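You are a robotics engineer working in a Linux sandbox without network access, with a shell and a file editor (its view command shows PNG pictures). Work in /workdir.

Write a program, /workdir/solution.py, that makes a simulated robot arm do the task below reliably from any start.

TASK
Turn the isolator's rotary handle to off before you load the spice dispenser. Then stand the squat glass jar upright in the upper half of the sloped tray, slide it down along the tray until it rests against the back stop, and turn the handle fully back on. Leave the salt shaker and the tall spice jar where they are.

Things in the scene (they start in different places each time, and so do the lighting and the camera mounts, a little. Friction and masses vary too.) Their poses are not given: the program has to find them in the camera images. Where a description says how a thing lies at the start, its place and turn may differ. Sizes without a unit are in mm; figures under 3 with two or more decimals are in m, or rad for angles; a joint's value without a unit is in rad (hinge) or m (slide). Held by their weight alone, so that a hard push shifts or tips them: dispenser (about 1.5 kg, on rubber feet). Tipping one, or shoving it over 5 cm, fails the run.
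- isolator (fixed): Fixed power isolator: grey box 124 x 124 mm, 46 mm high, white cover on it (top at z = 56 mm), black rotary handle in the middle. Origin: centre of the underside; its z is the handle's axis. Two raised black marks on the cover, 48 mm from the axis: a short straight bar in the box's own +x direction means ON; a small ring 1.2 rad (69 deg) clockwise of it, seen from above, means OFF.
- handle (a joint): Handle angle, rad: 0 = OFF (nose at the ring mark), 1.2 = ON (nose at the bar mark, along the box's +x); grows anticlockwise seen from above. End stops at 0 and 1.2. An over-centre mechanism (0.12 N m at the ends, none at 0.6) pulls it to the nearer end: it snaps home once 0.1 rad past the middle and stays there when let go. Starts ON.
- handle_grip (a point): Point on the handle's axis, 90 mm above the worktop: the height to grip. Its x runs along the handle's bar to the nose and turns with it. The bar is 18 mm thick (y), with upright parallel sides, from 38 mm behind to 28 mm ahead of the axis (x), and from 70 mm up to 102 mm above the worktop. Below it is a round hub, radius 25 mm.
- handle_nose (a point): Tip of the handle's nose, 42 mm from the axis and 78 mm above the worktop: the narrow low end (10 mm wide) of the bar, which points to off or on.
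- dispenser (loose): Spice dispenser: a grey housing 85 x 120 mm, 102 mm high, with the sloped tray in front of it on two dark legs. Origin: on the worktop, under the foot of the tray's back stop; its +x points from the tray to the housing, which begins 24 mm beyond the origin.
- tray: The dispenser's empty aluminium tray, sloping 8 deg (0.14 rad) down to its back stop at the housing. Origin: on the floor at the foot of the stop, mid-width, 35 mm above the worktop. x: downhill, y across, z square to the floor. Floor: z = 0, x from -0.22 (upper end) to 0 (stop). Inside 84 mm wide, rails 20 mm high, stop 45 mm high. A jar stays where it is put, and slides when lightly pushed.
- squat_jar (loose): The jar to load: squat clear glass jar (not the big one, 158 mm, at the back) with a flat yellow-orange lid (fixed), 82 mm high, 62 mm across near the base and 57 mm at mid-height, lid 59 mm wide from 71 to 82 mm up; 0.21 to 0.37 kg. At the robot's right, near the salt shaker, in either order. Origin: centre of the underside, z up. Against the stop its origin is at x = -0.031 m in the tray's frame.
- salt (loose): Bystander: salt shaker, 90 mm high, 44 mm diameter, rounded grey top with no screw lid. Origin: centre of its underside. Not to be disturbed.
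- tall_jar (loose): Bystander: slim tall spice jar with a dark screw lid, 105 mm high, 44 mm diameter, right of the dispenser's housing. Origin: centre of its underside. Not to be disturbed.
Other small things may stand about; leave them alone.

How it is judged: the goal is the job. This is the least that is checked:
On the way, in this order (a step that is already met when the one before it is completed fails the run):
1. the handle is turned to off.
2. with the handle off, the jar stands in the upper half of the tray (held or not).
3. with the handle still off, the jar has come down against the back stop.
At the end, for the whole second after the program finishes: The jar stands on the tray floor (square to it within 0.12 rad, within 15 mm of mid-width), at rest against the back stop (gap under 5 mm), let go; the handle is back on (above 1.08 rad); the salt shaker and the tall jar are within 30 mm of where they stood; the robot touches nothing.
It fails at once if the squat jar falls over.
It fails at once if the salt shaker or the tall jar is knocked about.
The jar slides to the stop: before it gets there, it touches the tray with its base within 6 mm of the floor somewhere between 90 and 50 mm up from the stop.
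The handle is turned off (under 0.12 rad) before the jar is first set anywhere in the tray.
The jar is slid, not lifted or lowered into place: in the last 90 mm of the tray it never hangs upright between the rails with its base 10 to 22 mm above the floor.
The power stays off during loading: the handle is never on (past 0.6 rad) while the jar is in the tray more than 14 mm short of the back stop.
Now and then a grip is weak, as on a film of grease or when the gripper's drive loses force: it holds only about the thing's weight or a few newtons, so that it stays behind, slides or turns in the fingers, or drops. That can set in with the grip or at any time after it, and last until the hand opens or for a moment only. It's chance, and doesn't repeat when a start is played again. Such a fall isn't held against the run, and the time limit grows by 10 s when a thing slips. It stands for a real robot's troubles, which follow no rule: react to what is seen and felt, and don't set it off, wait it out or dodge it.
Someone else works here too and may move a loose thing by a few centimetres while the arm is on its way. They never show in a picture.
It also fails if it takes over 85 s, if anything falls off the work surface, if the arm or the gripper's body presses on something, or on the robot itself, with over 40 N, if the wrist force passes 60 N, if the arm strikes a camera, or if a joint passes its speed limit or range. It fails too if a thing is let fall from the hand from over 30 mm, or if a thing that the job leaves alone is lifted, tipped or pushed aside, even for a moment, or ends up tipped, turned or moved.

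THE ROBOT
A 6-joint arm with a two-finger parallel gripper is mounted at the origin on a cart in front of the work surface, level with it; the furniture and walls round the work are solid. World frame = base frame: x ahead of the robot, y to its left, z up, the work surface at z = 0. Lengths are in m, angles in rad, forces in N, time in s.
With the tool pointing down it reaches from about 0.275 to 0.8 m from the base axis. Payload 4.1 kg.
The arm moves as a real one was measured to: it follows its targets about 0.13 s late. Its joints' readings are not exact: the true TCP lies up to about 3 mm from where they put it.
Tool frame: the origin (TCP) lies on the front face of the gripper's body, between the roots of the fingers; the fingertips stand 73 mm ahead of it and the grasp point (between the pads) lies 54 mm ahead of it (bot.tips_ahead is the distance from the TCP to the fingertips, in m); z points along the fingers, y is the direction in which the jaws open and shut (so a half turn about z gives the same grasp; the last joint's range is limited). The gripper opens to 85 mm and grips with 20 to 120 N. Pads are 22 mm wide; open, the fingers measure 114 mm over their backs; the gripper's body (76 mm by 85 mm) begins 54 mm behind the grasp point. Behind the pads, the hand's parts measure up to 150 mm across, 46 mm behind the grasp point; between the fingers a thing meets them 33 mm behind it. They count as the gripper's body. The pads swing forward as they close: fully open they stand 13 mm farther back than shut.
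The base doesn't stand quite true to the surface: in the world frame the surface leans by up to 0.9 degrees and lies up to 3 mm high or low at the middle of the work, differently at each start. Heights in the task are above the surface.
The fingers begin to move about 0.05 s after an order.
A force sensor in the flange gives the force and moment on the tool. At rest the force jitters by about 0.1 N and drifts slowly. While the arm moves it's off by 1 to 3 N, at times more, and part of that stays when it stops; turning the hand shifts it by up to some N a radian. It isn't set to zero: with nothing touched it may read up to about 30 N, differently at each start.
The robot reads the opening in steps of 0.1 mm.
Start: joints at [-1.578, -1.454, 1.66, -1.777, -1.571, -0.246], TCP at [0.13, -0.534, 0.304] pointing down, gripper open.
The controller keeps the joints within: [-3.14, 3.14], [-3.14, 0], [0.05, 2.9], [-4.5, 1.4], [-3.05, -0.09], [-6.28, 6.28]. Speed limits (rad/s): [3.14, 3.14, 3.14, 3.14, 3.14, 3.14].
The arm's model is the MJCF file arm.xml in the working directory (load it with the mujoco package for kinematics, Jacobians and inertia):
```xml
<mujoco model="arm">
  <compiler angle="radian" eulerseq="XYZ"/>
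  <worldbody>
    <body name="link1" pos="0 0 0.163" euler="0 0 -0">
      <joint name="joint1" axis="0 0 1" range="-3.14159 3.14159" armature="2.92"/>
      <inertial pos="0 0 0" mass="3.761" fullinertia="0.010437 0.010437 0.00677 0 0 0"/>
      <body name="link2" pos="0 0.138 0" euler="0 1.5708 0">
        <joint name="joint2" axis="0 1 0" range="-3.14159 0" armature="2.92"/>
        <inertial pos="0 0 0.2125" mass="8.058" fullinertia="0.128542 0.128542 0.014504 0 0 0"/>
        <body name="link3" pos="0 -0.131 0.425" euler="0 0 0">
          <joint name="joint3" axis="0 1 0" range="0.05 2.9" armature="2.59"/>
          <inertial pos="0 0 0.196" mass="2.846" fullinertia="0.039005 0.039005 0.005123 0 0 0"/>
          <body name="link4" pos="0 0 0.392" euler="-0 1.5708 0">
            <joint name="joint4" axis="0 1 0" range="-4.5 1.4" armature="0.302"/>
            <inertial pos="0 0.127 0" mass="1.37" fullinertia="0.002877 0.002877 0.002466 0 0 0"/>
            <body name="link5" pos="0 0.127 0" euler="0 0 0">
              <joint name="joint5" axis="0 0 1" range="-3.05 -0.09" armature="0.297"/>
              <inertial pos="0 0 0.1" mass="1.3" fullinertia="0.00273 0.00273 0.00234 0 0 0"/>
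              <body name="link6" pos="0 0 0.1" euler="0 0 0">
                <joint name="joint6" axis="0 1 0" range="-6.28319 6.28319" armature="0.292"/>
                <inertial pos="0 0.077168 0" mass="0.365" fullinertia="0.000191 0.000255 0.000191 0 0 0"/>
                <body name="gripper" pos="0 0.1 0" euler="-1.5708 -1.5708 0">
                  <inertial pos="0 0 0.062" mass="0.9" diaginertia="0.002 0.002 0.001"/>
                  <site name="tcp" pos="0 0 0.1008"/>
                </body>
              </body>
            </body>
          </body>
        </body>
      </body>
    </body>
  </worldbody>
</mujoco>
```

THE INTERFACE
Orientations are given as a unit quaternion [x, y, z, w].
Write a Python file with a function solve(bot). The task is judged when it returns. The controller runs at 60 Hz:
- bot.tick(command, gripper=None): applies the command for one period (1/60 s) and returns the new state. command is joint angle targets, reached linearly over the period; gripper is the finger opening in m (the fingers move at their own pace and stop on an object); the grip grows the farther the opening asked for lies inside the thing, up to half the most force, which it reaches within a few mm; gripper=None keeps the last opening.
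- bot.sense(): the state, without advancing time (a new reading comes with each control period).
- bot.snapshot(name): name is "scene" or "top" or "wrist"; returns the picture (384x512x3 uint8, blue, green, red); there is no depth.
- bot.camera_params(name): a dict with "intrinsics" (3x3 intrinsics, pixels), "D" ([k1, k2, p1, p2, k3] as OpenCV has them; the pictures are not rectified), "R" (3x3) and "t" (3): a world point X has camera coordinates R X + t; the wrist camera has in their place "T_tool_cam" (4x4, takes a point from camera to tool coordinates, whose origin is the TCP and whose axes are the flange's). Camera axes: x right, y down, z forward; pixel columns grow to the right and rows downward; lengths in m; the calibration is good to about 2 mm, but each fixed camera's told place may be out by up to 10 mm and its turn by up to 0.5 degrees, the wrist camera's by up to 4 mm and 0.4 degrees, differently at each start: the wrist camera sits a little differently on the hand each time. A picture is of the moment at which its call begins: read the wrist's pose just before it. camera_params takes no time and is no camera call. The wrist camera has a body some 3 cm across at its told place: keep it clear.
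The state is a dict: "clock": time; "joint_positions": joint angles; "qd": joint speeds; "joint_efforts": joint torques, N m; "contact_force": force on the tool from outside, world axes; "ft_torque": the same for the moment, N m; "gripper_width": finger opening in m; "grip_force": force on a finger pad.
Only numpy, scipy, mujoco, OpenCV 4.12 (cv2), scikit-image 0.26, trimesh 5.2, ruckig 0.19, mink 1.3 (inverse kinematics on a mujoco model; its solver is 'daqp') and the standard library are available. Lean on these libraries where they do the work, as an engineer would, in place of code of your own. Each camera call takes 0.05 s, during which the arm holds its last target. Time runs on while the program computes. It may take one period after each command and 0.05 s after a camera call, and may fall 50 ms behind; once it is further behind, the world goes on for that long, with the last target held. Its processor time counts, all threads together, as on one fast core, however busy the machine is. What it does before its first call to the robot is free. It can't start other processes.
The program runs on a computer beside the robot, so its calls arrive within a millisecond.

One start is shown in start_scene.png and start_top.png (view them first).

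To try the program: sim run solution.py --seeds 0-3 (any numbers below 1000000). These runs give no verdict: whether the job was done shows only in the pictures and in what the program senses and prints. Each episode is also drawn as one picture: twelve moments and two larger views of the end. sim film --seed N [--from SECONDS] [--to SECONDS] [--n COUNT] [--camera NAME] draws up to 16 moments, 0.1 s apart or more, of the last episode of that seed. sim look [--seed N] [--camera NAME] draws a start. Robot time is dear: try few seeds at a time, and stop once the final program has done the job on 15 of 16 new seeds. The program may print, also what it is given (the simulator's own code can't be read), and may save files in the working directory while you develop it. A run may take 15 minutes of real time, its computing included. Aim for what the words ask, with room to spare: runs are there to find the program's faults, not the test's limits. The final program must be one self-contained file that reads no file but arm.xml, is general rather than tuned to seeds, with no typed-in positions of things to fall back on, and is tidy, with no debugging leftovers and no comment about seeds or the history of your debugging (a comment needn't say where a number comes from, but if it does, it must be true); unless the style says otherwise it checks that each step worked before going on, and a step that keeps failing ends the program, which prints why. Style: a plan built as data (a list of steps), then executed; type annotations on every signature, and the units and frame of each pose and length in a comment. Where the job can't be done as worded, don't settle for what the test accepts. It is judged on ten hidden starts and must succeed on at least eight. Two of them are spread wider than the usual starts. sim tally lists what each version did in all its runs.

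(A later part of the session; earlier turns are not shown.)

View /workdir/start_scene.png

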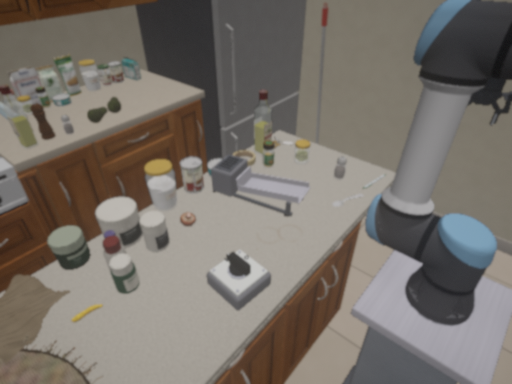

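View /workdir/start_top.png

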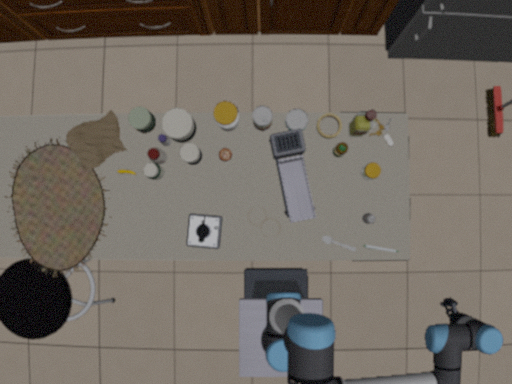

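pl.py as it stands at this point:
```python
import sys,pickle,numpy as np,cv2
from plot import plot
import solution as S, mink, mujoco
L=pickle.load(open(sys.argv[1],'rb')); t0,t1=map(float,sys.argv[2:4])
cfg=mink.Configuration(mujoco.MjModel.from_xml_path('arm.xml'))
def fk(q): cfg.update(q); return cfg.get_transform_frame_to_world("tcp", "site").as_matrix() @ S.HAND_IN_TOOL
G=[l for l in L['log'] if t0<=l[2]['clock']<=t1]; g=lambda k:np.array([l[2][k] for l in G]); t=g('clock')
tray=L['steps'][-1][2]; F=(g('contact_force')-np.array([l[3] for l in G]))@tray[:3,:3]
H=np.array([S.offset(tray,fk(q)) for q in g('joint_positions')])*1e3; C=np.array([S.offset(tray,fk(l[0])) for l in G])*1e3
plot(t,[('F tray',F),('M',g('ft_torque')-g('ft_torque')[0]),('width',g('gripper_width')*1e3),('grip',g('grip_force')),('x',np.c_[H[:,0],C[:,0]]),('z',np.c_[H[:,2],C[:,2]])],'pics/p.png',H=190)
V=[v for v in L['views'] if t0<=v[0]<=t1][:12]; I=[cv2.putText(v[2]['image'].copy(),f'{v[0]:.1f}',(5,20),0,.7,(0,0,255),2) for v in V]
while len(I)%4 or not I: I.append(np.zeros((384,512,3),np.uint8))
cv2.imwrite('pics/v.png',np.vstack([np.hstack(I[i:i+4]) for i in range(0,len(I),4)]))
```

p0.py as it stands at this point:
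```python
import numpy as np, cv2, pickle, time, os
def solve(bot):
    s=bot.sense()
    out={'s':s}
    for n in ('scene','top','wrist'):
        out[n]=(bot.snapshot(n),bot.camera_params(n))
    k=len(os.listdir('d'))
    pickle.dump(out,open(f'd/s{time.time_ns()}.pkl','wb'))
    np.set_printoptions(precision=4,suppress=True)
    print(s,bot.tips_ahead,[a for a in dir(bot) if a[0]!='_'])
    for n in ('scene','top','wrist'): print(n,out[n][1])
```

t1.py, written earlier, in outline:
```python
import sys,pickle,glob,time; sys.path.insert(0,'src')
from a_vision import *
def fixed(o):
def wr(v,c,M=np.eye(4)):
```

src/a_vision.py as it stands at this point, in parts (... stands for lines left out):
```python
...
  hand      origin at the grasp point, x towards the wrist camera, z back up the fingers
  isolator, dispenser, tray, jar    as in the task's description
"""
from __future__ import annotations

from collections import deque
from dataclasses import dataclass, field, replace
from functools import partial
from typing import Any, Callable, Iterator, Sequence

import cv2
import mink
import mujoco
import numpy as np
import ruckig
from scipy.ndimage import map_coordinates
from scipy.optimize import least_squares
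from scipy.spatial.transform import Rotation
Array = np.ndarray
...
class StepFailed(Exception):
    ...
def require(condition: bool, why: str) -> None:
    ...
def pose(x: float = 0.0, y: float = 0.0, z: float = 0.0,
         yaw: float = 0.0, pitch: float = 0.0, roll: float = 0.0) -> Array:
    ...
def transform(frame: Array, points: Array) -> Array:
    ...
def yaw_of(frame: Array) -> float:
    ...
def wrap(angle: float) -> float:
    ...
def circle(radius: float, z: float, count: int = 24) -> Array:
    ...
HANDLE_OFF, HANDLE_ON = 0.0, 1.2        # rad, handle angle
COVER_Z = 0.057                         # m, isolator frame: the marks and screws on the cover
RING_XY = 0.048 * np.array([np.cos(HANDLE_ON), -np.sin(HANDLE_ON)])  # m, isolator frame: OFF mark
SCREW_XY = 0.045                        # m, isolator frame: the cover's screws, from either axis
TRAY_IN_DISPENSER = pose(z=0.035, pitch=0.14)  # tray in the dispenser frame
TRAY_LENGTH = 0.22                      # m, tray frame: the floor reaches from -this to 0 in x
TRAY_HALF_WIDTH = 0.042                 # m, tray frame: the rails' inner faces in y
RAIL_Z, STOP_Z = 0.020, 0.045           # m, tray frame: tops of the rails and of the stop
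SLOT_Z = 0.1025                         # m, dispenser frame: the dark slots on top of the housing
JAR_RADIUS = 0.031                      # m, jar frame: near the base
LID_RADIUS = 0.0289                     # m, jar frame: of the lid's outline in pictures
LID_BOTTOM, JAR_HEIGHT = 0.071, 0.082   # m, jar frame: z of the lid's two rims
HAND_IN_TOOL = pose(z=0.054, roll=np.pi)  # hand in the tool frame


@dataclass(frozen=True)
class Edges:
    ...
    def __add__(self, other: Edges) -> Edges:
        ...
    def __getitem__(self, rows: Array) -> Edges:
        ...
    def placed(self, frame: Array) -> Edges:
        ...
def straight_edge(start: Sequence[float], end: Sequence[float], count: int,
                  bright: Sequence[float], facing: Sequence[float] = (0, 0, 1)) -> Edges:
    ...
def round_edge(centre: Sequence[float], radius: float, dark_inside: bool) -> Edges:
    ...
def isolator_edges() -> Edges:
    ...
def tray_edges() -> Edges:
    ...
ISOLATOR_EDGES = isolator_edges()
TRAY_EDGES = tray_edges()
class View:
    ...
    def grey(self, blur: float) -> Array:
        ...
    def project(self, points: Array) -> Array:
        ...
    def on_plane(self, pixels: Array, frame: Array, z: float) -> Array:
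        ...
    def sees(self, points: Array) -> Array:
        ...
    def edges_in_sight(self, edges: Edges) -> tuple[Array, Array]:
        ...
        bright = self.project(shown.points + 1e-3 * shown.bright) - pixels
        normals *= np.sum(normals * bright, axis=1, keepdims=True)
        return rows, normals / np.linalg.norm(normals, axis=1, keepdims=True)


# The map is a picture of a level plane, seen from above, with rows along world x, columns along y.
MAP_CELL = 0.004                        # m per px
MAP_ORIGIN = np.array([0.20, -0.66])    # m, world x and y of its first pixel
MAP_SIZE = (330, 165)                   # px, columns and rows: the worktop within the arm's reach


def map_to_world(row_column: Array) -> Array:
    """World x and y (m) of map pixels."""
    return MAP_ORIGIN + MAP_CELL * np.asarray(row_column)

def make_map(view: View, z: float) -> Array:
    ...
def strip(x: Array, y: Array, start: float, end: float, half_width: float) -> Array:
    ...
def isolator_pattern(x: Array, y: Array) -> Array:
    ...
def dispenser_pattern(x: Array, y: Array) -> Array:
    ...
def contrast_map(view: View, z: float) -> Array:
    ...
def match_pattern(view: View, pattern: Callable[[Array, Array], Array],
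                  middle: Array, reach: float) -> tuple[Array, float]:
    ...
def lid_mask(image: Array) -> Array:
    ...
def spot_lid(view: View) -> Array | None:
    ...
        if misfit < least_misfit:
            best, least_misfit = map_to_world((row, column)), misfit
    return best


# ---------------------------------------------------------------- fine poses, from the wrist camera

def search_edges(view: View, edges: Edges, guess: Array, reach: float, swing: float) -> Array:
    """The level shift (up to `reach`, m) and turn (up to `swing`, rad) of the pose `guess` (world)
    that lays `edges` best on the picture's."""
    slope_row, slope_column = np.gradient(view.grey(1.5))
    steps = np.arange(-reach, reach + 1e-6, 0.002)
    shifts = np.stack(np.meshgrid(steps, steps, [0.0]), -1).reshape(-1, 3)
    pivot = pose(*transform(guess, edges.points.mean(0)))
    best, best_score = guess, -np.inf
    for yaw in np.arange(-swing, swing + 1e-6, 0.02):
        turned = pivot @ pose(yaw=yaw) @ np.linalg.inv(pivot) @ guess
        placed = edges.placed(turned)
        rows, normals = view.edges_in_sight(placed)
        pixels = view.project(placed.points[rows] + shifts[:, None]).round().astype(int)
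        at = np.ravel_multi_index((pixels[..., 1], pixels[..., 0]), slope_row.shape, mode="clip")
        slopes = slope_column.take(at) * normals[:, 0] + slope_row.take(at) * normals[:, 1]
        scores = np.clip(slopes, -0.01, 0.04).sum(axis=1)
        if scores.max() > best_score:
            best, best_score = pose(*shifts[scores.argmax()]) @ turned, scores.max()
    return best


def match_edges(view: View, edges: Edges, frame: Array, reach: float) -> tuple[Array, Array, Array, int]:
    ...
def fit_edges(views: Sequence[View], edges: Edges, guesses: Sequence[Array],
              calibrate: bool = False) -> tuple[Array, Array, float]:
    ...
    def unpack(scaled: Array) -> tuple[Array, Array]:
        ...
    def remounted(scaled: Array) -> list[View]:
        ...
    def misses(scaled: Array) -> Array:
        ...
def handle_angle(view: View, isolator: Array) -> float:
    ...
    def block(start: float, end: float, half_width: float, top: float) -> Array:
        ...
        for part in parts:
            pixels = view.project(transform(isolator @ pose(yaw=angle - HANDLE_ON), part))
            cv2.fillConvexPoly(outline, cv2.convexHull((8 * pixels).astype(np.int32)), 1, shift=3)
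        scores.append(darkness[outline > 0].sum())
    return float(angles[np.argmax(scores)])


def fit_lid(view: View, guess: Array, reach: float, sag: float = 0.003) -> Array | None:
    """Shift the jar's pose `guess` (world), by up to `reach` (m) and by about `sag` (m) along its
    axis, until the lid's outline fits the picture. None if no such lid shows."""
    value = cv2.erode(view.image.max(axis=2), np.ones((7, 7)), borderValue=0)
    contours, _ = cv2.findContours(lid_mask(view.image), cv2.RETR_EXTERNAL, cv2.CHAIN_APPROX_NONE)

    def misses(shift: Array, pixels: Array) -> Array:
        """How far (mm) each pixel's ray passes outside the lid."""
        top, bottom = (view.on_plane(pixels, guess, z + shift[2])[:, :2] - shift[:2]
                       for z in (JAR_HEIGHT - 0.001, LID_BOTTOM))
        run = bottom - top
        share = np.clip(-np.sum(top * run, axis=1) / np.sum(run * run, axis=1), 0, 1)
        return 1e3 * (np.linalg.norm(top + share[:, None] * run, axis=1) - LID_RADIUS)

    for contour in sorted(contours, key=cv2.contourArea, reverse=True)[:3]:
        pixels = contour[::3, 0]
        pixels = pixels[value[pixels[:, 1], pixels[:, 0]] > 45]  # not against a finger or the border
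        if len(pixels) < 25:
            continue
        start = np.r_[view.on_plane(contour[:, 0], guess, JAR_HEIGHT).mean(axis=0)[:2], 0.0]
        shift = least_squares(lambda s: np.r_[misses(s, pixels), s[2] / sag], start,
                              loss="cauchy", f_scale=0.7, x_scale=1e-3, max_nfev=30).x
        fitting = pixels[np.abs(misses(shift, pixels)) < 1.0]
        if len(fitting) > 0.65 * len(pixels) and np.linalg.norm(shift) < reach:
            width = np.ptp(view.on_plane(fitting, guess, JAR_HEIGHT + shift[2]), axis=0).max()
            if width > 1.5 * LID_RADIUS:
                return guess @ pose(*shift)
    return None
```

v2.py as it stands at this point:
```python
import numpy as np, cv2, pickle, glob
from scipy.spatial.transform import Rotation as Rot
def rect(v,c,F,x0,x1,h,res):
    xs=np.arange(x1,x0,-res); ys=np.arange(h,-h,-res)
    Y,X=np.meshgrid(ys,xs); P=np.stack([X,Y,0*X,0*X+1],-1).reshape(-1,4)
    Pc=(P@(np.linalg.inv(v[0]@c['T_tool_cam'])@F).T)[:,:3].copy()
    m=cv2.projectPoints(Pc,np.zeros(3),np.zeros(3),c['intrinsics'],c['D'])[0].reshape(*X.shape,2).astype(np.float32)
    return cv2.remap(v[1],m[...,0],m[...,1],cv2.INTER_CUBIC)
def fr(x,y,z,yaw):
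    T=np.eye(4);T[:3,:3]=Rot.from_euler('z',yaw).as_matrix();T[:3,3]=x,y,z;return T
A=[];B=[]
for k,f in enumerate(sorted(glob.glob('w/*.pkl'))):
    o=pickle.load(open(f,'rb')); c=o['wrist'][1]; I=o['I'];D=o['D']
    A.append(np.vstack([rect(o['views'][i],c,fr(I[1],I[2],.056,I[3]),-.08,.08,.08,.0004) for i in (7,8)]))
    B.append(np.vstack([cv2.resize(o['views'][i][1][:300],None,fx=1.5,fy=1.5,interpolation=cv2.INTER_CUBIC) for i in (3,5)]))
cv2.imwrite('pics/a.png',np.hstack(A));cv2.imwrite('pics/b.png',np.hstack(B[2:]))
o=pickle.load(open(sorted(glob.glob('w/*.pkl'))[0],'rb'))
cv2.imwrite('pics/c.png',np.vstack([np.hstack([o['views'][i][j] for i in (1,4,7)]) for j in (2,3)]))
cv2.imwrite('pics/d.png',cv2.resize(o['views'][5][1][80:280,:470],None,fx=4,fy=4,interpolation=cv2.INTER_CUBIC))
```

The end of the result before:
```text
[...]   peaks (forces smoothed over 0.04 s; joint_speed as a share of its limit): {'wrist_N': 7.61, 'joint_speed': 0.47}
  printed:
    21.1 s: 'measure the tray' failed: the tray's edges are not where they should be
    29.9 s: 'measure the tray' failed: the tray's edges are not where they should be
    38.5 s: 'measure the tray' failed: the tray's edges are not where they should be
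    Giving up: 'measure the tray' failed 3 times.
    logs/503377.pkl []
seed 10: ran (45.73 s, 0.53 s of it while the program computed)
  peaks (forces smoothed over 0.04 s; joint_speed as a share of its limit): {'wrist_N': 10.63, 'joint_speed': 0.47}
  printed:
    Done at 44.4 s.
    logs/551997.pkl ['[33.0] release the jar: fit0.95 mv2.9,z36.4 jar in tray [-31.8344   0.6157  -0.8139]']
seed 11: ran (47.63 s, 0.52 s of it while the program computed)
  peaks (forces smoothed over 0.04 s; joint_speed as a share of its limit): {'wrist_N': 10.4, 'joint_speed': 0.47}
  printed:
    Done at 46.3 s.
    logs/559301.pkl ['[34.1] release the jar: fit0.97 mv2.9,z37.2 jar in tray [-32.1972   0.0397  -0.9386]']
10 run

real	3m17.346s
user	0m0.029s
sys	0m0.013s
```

```bash
cd /workdir; cat > tx.py <<'E'
import sys,pickle
for f in sys.argv[1:]: print(f); print('\n'.join(pickle.load(open(f,'rb'))['txt']))
E
python tx.py logs/433176.pkl logs/503377.pkl logs/450474.pkl logs/448021.pkl; python pl.py logs/503377.pkl 0 30; cp pics/v.png pics/v2.png; python pl.py logs/433176.pkl 18 24
```

View /workdir/pics/p.png

View /workdir/pics/v2.png

```text
logs/433176.pkl
[0.0] survey: pat0.91 pat0.85 
[0.0] measure the isolator: fit0.99 [ 0.4724  0.2887 -0.0008 -0.676   0.0021  0.0019] mount [-0.0016  0.0023  0.0001 -0.0002 -0.0012 -0.0006]
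[5.9] switch off: fit1.00 ang1.20 fit0.98 ang-0.00 
[12.0] measure the tray: fit0.98 [ 0.6262  0.1039  0.0328 -0.1152  0.1384  0.0094]
[16.2] find the jar: mv1.7,z-11.0 
[17.8] grasp the jar: mv1.2,z-6.5 mv0.7,z-5.7 held[  1.1  -0.4 -58.9] [ 0.521  -0.1869  0.0535  0.0157  0.      0.    ] w 0.0582
[21.1] lift the jar:  
[22.3] find the jar: mv1.8,z-10.7 
[24.3] grasp the jar: mv1.2,z-6.4 mv0.6,z-5.8 held[  1.   -0.3 -59.2] [ 0.5212 -0.1875  0.0536  0.0157  0.      0.    ] w 0.0582
[27.5] lift the jar:  
[28.7] find the jar: mv1.8,z-10.6 
[30.7] grasp the jar: mv1.0,z-6.5 mv0.7,z-5.8 held[  1.   -0.3 -59.1] [ 0.5213 -0.1881  0.0535  0.0157  0.      0.    ] w 0.0582
[33.9] lift the jar:  
logs/503377.pkl
[0.0] survey: pat0.88 pat0.82 
[0.0] measure the isolator: fit0.99 [ 0.5323  0.3818 -0.0016 -0.5143  0.0029 -0.0029] mount [-0.0019 -0.0002 -0.0013  0.     -0.0024 -0.002 ]
[5.8] switch off: fit1.00 ang1.20 fit1.00 ang-0.02 
[11.9] measure the tray: fit0.17 [ 0.2951  0.1666  0.035  -3.1369  0.14    0.    ]
[21.1] measure the tray: fit0.12 [ 0.2951  0.2066  0.035  -3.1369  0.14    0.    ]
[29.9] measure the tray: fit0.20 [ 0.2951  0.1337  0.035  -3.1169  0.14    0.    ]
logs/450474.pkl
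[0.0] survey: pat0.91 pat0.89 
[0.0] measure the isolator: fit0.99 [ 0.5052  0.2361 -0.001  -0.2378  0.0022 -0.0003] mount [-0.0004 -0.     -0.0008 -0.0003 -0.0012 -0.    ]
[5.5] switch off: fit0.98 ang1.18 fit1.00 ang-0.02 
[11.6] measure the tray: fit0.97 [ 0.6095  0.0075  0.0345 -0.2101  0.1443  0.0009]
[15.5] find the jar: mv10.5,z-2.9 
[16.9] grasp the jar: mv1.0,z0.7 mv0.8,z1.1 held[  1.6  -0.5 -57.9] [ 0.4647 -0.1946  0.0607 -0.2101  0.      0.    ] w 0.0580
[20.1] lift the jar: held[  1.5  -0.5 -58.1] held[  1.5  -0.5 -58. ] 
[22.2] carry the jar: held[  1.3  -0.4 -58.2] fit1.00 [ 0.6095  0.0075  0.0343 -0.2107  0.1443  0.0009]
[24.1] stand the jar:  cmd [-154.8522   -0.0157    2.9933]
[27.0] slide the jar:  cmd [-28.6855  -0.0443   2.7566]
[32.3] release the jar: fit0.98 mv3.8,z35.9 jar in tray [-33.0742   0.8989  -2.8679]
[33.8] switch on: fit1.00 ang-0.02 fit1.00 ang1.20 
[43.0] withdraw:  
logs/448021.pkl
[0.0] survey: pat0.89 pat0.89 
[0.0] measure the isolator: fit0.98 [ 0.4036  0.3396 -0.0019 -0.3477 -0.0025  0.0037] mount [-0.001   0.0001 -0.0014  0.0006  0.0017  0.0007]
[5.6] switch off: fit0.94 ang1.20 fit0.98 ang-0.02 
[11.8] measure the tray: fit1.00 [0.5335 0.0127 0.0343 0.0381 0.132  0.0048]
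[16.1] find the jar: mv32.9,z-5.2 
[18.3] grasp the jar: mv0.6,z-2.8 mv0.7,z-2.1 held[  1.1  -0.9 -58.7] [ 0.4601 -0.2491  0.0572 -0.6164  0.      0.    ] w 0.0580
[22.3] lift the jar: held[  1.2  -0.9 -58.7] held[  1.1  -0.9 -58.8] 
[24.4] carry the jar: held[  1.1  -0.7 -59. ] fit1.00 [0.5335 0.0126 0.0339 0.0393 0.132  0.005 ]
[26.4] stand the jar:  cmd [-154.8765   -0.034     1.9009]
[29.5] slide the jar:  cmd [-28.7862  -0.1745   2.9316]
[34.8] release the jar: fit0.97 mv2.8,z36.6 jar in tray [-32.0983   0.8543  -1.7276]
[36.3] switch on: fit1.00 ang-0.02 fit0.98 ang1.18 
[45.9] withdraw:
```

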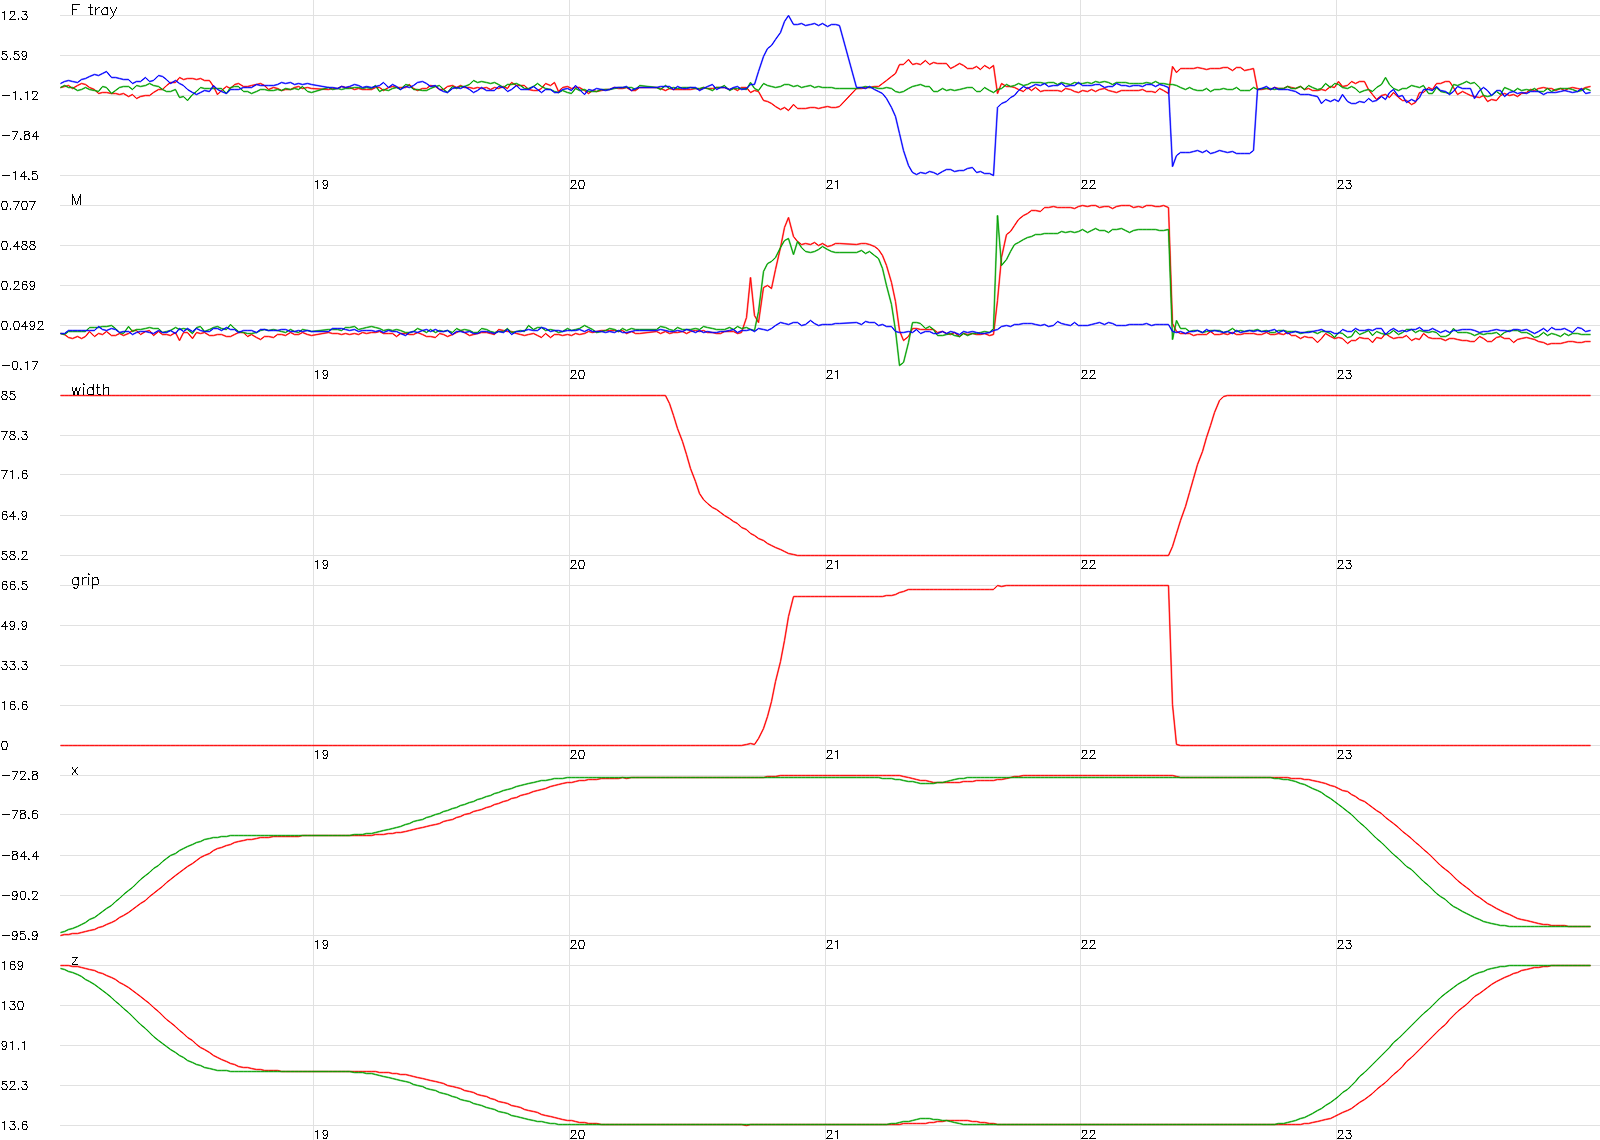

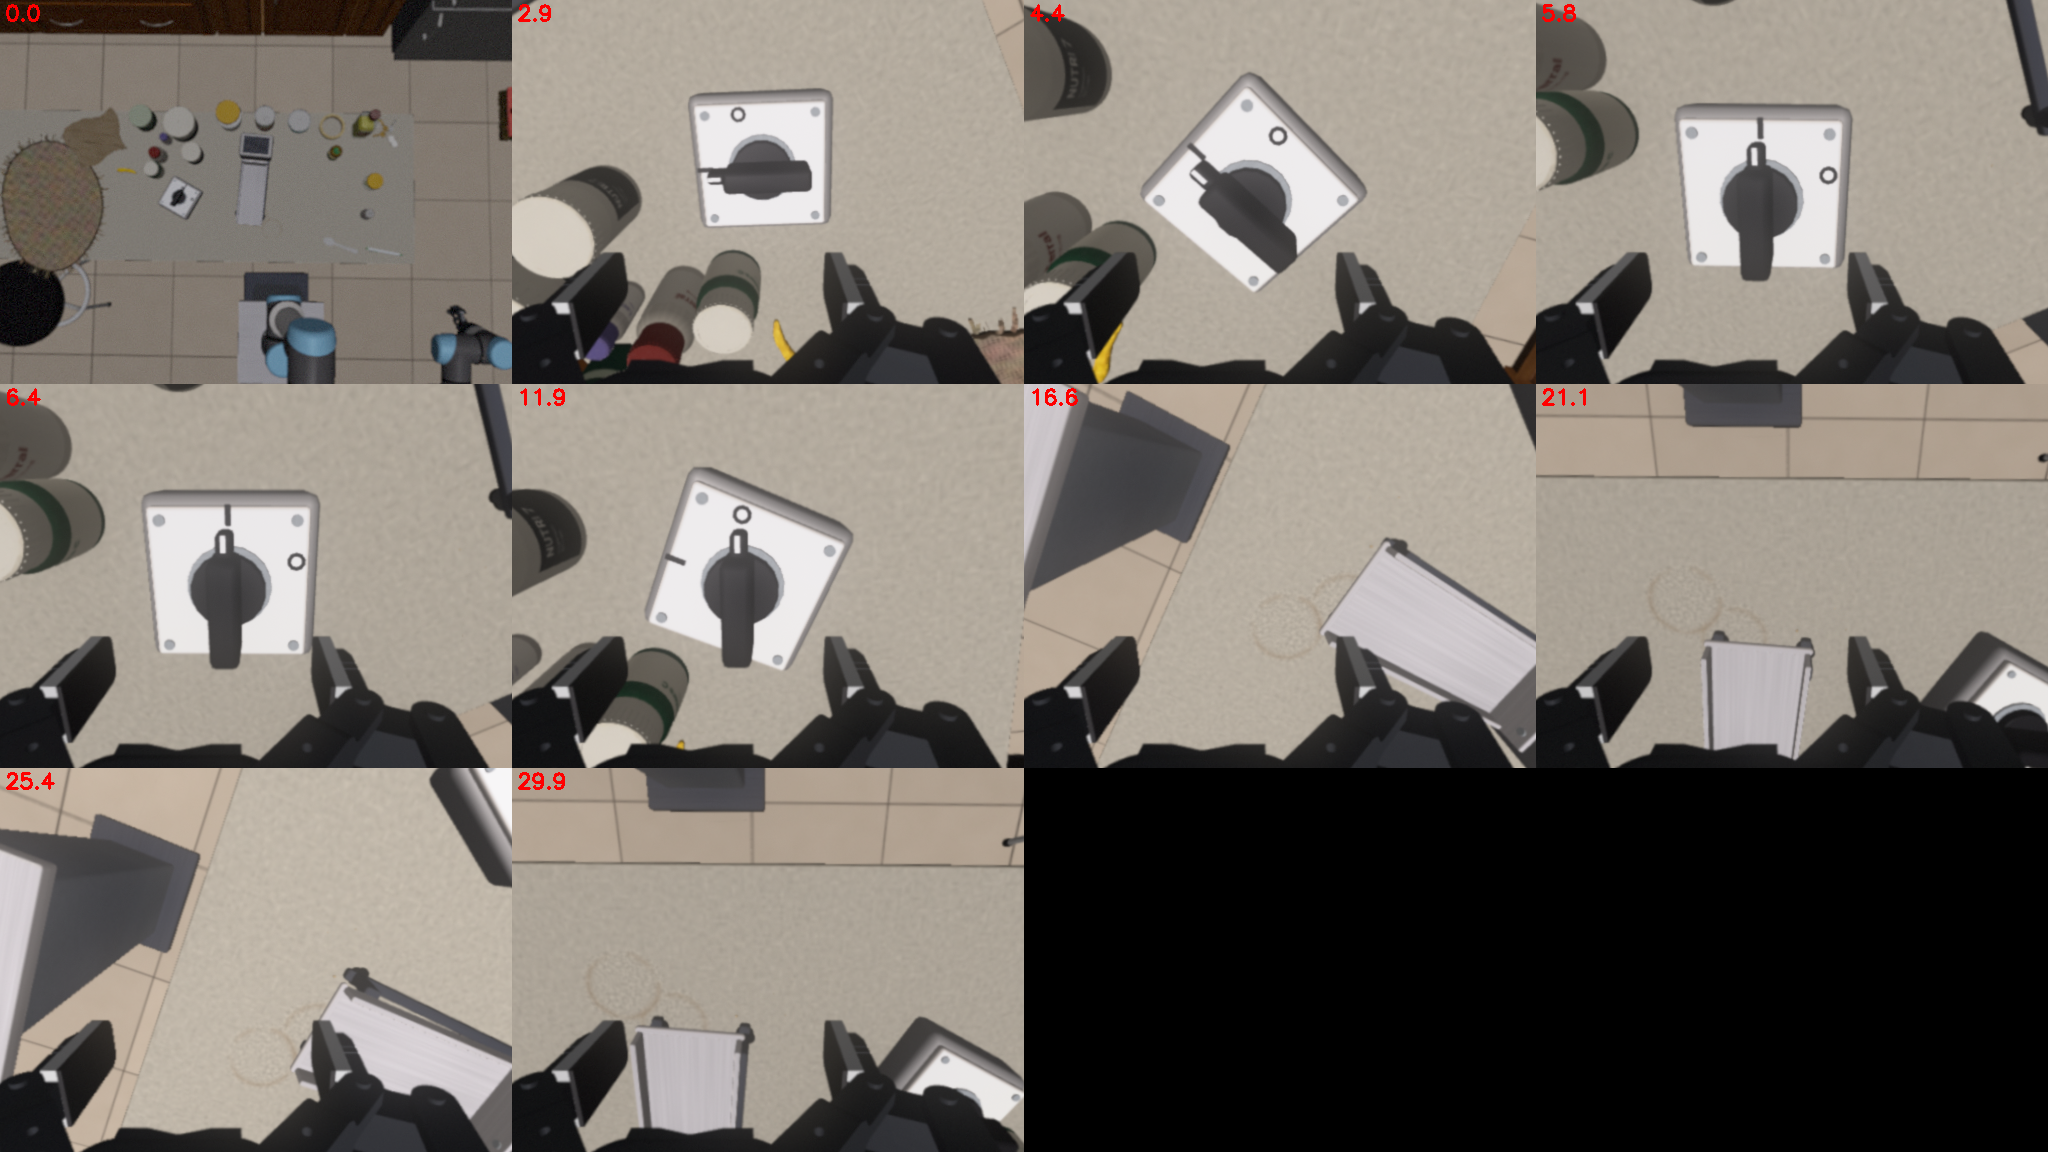

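```bash
cd /workdir; sed -i '/print/d' p0.py; sim run p0.py --seeds 100-123 | grep -c ran
python - <<'E'
s=open('src/a_vision.py').read()
def rep(a,b):
    global s
    assert a in s,a; s=s.replace(a,b)
rep("np.array([0.20, -0.66])","np.array([0.28, -0.66])"); rep("(330, 165)","(330, 145)")
rep("LID_RADIUS = 0.0289                     # m, jar frame: of the lid's outline in pictures","LID_RADIUS = 0.0293                     # m, jar frame: mean radius of the lid's outline")
rep('''def search_edges(view: View, edges: Edges, guess: Array, reach: float, swing: float) -> Array:
    """The level shift (up to `reach`, m) and turn (up to `swing`, rad) of the pose `guess` (world)
    that lays `edges` best on the picture's."""''','''def search_edges(view: View, edges: Edges, guesses: Sequence[Array], reach: float, swing: float) -> Array:
    """The pose (world) that lays `edges` best on the picture's, out of `guesses` (world) shifted
    level by up to `reach` (m) and turned by up to `swing` (rad)."""''')
rep('''    pivot = pose(*transform(guess, edges.points.mean(0)))
    best, best_score = guess, -np.inf
    for yaw in np.arange(-swing, swing + 1e-6, 0.02):
''','''    best, best_score = guesses[0], -np.inf
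    for guess, yaw in product(guesses, np.arange(-swing, swing + 1e-6, 0.02)):
        pivot = pose(*transform(guess, edges.points.mean(axis=0)))
''')
rep("0.04).sum(axis=1)","0.04).sum(axis=1) - 2 * np.linalg.norm(shifts, axis=1)")
rep("from functools import partial\n","from functools import partial\nfrom itertools import product\n")
rep('''def fit_lid(view: View, guess: Array, reach: float, sag: float = 0.003) -> Array | None:
    """Shift the jar's pose `guess` (world), by up to `reach` (m) and by about `sag` (m) along its
    axis, until the lid's outline fits the picture. None if no such lid shows."""
''','''def fit_lid(view: View, guess: Array, reach: float) -> Array | None:
    """Shift the jar's pose `guess` (world), by up to `reach` (m), until the lid's outline fits the
    picture. None if no such lid shows."""
    distance = np.linalg.norm(view.camera[:3, 3] - (guess @ pose(z=JAR_HEIGHT))[:3, 3])
    radius = LID_RADIUS - 0.8 * distance / view.intrinsics[0, 0]  # m; contours run 0.8 px inside an edge
''')
rep("run, axis=1) - LID_RADIUS)","run, axis=1) - radius)")
rep('''least_squares(lambda s: np.r_[misses(s, pixels), s[2] / sag], start,
                              loss="cauchy", f_scale=0.7, x_scale=1e-3, max_nfev=30).x''','''least_squares(misses, start, args=(pixels,), loss="soft_l1", f_scale=0.3, x_scale=1e-2,
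                              max_nfev=40).x''')
open('src/a_vision.py','w').write(s)
E
cat > t3.py <<'E'
from t1 import *
import a_vision as A
ims=[]
Vs=[fixed(pickle.load(open(f,'rb'))['top']) for f in sorted(glob.glob('d/s*.pkl'))]+[View(**pickle.load(open(f,'rb'))['views'][0][2]) for f in sorted(glob.glob('logs/*.pkl'))[4:]]
for v in Vs:
    I,a=match_pattern(v,isolator_pattern,np.array([0,0,.06]),.1);D,b=match_pattern(v,dispenser_pattern,np.array([-.055,0,.085]),.19);J=spot_lid(v)
    im=v.image.copy()
    for p in np.vstack([transform(I,ISOLATOR_EDGES.points[::12]),transform(D@TRAY_IN_DISPENSER,TRAY_EDGES.points[::5]),[[*J,.082]]]):
        u=v.project(p).round().astype(int); im[u[1],u[0]]=(0,0,255)
    # runner-up with the winner blanked
    w=v.image.copy(); cv2.fillConvexPoly(w,v.project(transform(D,np.array([(x,y,.08) for x,y in((-.24,-.07),(.12,-.07),(.12,.07),(-.24,.07))]))).astype(np.int32),np.median(v.image[220:250,230:400].reshape(-1,3),0).tolist())
    b2=match_pattern(replace(v,image=w),dispenser_pattern,np.array([-.055,0,.085]),.19)[1]
    print(P(I)[[0,1,3]],round(a,2),P(D)[[0,1,3]],round(b,2),round(b2,2),J); ims.append(im[95:275,130:430])
while len(ims)%6: ims.append(0*ims[0])
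cv2.imwrite('pics/a.png',np.vstack([np.hstack(ims[i:i+6]) for i in range(0,len(ims),6)]))
for f in sorted(glob.glob('logs/*.pkl')):
    L=pickle.load(open(f,'rb')); st={}
    for s in L['steps']: st.setdefault(s[1],s)
    if 'release the jar' not in st: continue
    t0=st['find the jar'][0]; V=[v for v in L['views'] if v[0]>t0+.1]; J=st['grasp the jar'][3]
    T=st['release the jar'][2]; v=[v for v in L['views'] if v[0]>st['release the jar'][0]+.1][0]
    print([round(1e3*fit_lid(View(**v[2]),pose(*J[:2,3]),.1)[2,3],1) for v in V[:4]],1e3*(np.linalg.inv(T)@fit_lid(View(**v[2]),T@pose(-.031),.1))[:3,3])
E
python t3.py
```

View /workdir/pics/a.png

```text
24
[0.48  0.416 0.   ] 0.84 [ 0.5898 -0.0086  0.2094] 0.85 0.68 [ 0.4546 -0.3822]
[0.492  0.376  0.1047] 0.88 [ 0.6138 -0.0234 -0.2094] 0.89 0.67 [ 0.5186 -0.3218]
[ 0.424   0.268  -0.1047] 0.92 [ 0.6218 -0.0114 -0.2094] 0.87 0.66 [ 0.5873 -0.2624]
[ 0.404   0.328  -0.3142] 0.89 [0.531 0.    0.   ] 0.89 0.69 [ 0.4732 -0.2796]
[ 0.5     0.244  -0.2094] 0.92 [ 0.5978  0.0166 -0.2094] 0.89 0.66 [ 0.4566 -0.1862]
[ 0.476  0.288 -0.733] 0.91 [ 0.6187  0.1023 -0.1047] 0.85 0.69 [ 0.52  -0.185]
[0.492  0.344  0.1047] 0.88 [ 0.5427 -0.0297 -0.1047] 0.87 0.67 [ 0.4566 -0.2131]
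[ 0.476   0.388  -0.1047] 0.87 [ 0.6347  0.0023 -0.1047] 0.86 0.68 [ 0.4771 -0.1975]
[ 0.516   0.364  -0.1047] 0.9 [0.571 0.104 0.   ] 0.88 0.69 [ 0.592 -0.306]
[0.448  0.412  0.5236] 0.89 [0.5298 0.0634 0.2094] 0.91 0.63 [ 0.5753 -0.3673]
[0.48  0.396 0.   ] 0.85 [ 0.5587  0.0383 -0.1047] 0.92 0.68 [ 0.48   -0.3127]
[0.564 0.208 0.   ] 0.89 [ 0.5578  0.0006 -0.2094] 0.87 0.69 [ 0.568 -0.362]
[0.476  0.348  0.2094] 0.89 [ 0.6218 -0.0234 -0.2094] 0.88 0.66 [ 0.5148 -0.3009]
[0.464  0.232  0.1047] 0.94 [ 0.671 -0.048  0.   ] 0.86 0.71 [ 0.52   -0.3935]
[0.428  0.328  0.4189] 0.9 [0.599 0.008 0.   ] 0.81 0.64 [ 0.516 -0.338]
[0.54   0.264  0.2094] 0.91 [ 0.6347 -0.0463  0.1047] 0.86 0.66 [ 0.59  -0.258]
[0.436  0.344  0.4189] 0.9 [ 0.6307 -0.0777 -0.1047] 0.87 0.7 [ 0.48   -0.2145]
[ 0.58    0.228  -0.3142] 0.91 [ 0.6027 -0.0937 -0.1047] 0.85 0.67 [ 0.5427 -0.2813]
[0.4    0.24   0.3142] 0.92 [0.647 0.    0.   ] 0.86 0.65 [ 0.5825 -0.3008]
[0.512  0.36   0.3142] 0.9 [0.6267 0.0257 0.1047] 0.9 0.68 [ 0.508 -0.442]
[0.496  0.2    0.1047] 0.91 [ 0.6267 -0.0703  0.1047] 0.81 0.7 [ 0.524 -0.234]
[ 0.492   0.368  -0.1047] 0.9 [ 0.6098 -0.0634 -0.2094] 0.85 0.63 [ 0.446  -0.2793]
[ 0.464   0.28   -0.5236] 0.88 [0.531 0.06  0.   ] 0.88 0.67 [ 0.438 -0.25 ]
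[ 0.512   0.24   -0.5236] 0.93 [ 0.5987 -0.0263  0.1047] 0.88 0.69 [ 0.5226 -0.362 ]
[ 0.56    0.192  -0.5236] 0.94 [ 0.6227  0.0103 -0.1047] 0.86 0.65 [ 0.451 -0.23 ]
[0.592  0.268  0.6283] 0.92 [ 0.6667  0.0463 -0.1047] 0.84 0.67 [ 0.498  -0.2989]
Traceback (most recent call last):
  File "/workdir/t3.py", line 8, in <module>
    for p in np.vstack([transform(I,ISOLATOR_EDGES.points[::12]),transform(D@TRAY_IN_DISPENSER,TRAY_EDGES.points[::5]),[[*J,.082]]]):
                                                                                                                        ^^^^^^^^^
TypeError: Value after * must be an iterable, not NoneType
```

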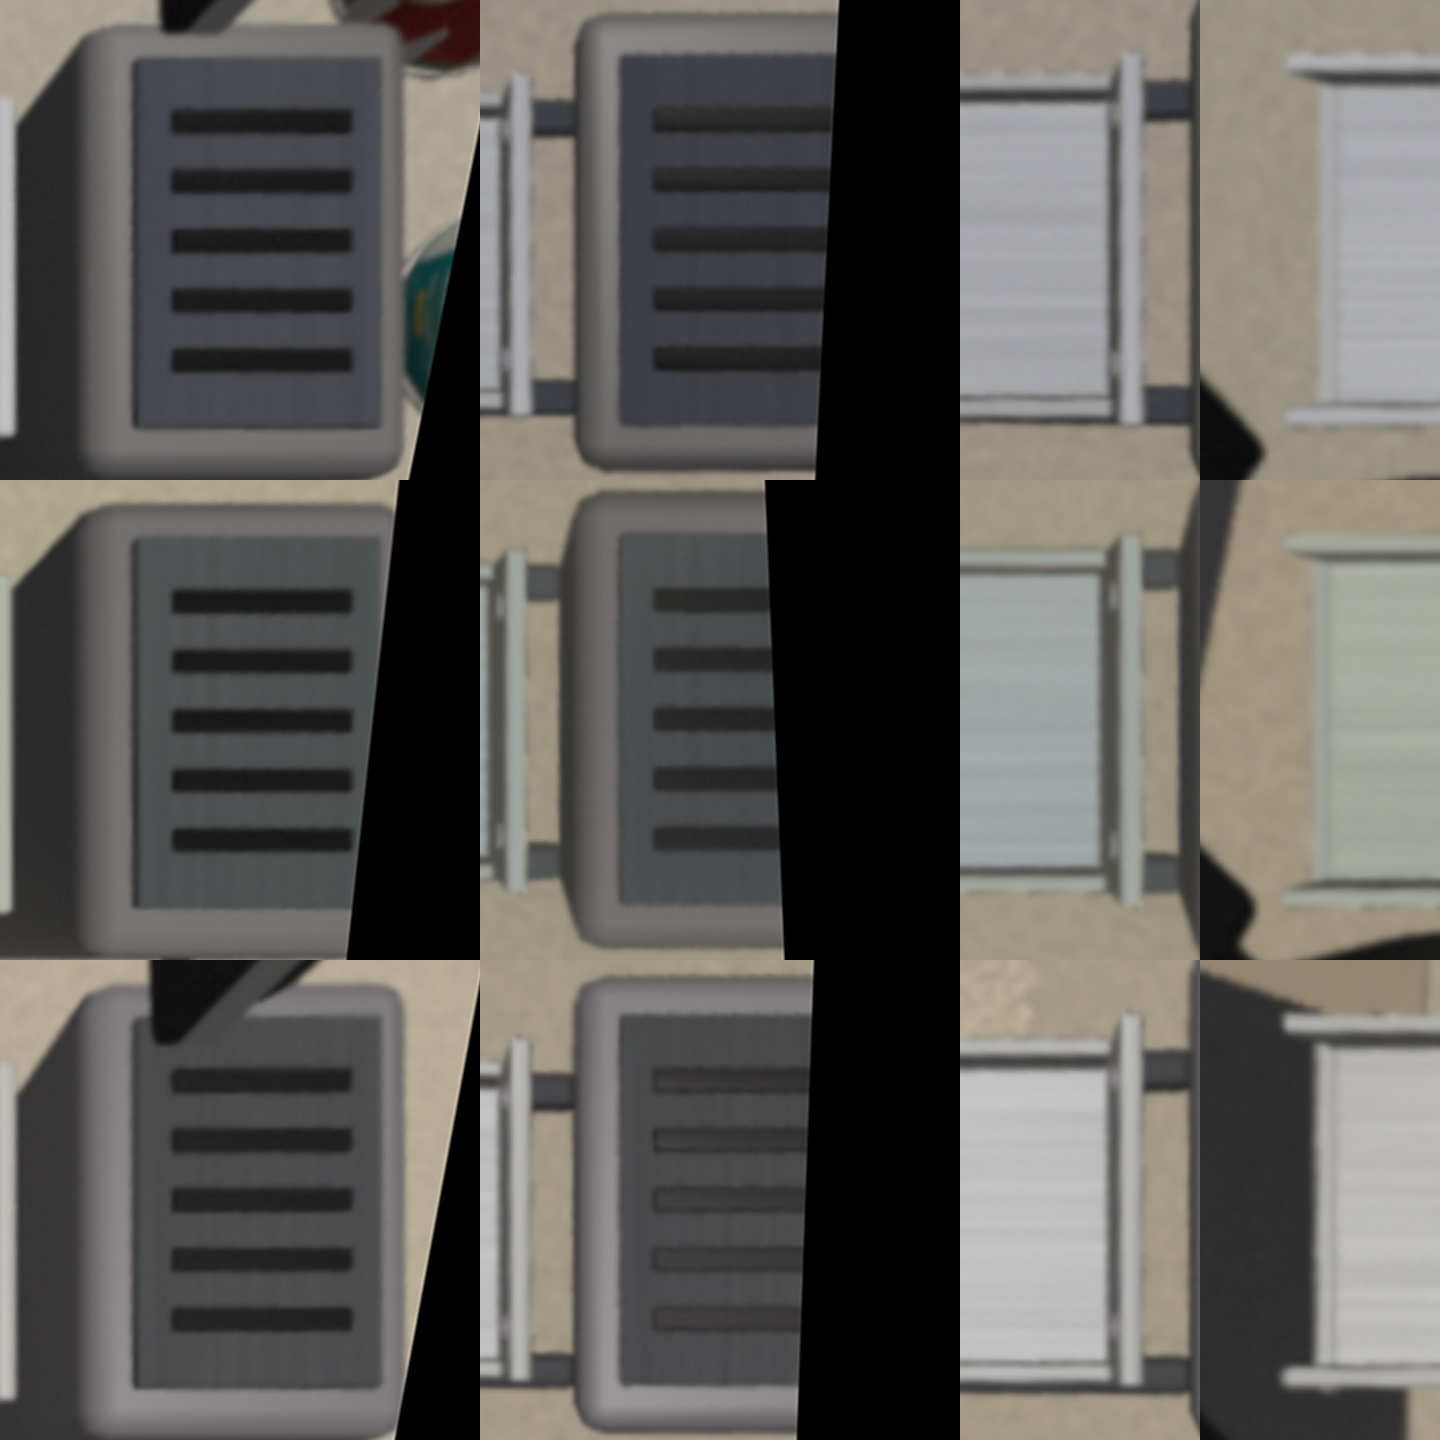

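```bash
cd /workdir; cat > t4.py <<'E'
from t1 import *
Vs=[fixed(pickle.load(open(f,'rb'))['top']) for f in sorted(glob.glob('d/s*.pkl'))]
ims=[]
for v in Vs:
    m=make_map(v,.082); J=spot_lid(v); h=cv2.cvtColor(cv2.GaussianBlur(m,(0,0),2),cv2.COLOR_BGR2HSV)
    r,c=((J-MAP_ORIGIN)/MAP_CELL).round().astype(int) if J is not None else (0,0)
    print(h[r,c],np.median(h[10:100,60:120].reshape(-1,3),0),J is None)
    if J is None or len(ims)<2: ims.append(cv2.resize(np.hstack([m,cv2.cvtColor(lid_mask(m),cv2.COLOR_GRAY2BGR)]),None,fx=2.5,fy=2.5))
cv2.imwrite('pics/a.png',np.vstack(ims))
E
python t4.py
```

View /workdir/pics/a.png

```text
[ 23 183 148] [ 27.  36. 136.] False
[ 22 186 159] [ 19.  33. 140.] False
[ 23 185 153] [ 20.  34. 140.] False
[ 23 179 164] [ 18.  29. 141.] False
[ 23 185 138] [ 20.  22. 125.] False
[ 23 182 136] [ 21.  14. 124.] False
[ 22 186 140] [ 18.  26. 127.] False
[ 22 157 133] [ 19.  21. 122.] False
[ 23 185 142] [ 19.  22. 130.] False
[ 22 187 139] [ 18.  26. 126.] False
[ 22 168 158] [ 19.  29. 138.] False
[ 22 152 143] [ 20.  17. 132.] False
[ 23 178 168] [ 21.  30. 145.] False
[ 23 182 150] [ 19.  19. 137.] False
[ 23 184 147] [ 18.  23. 135.] False
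[ 23 183 146] [ 20.  23. 133.] False
[ 23 183 139] [ 25.  26. 127.] False
[ 22 187 138] [ 18.  24. 126.] False
[ 22 192 141] [ 21.  40. 120.] False
[ 23 192 133] [ 24.  34. 121.] False
[ 23 183 141] [ 20.  18. 129.] False
[ 22 185 135] [ 15.  21. 123.] False
[ 22 173 137] [ 16.  28. 126.] False
[ 22 187 132] [ 16.  26. 120.] False
[ 23 182 154] [ 21.  25. 141.] False
[ 23 185 146] [ 18.  23. 134.] False
[ 17  35 133] [ 21.  21. 130.] True
[ 22 185 142] [ 18.  24. 130.] False
[ 22 167 147] [ 20.  27. 131.] False
[ 23 187 142] [ 18.  24. 130.] False
[ 22 146 150] [ 18.  20. 139.] False
[ 23 184 162] [ 20.  33. 140.] False
```

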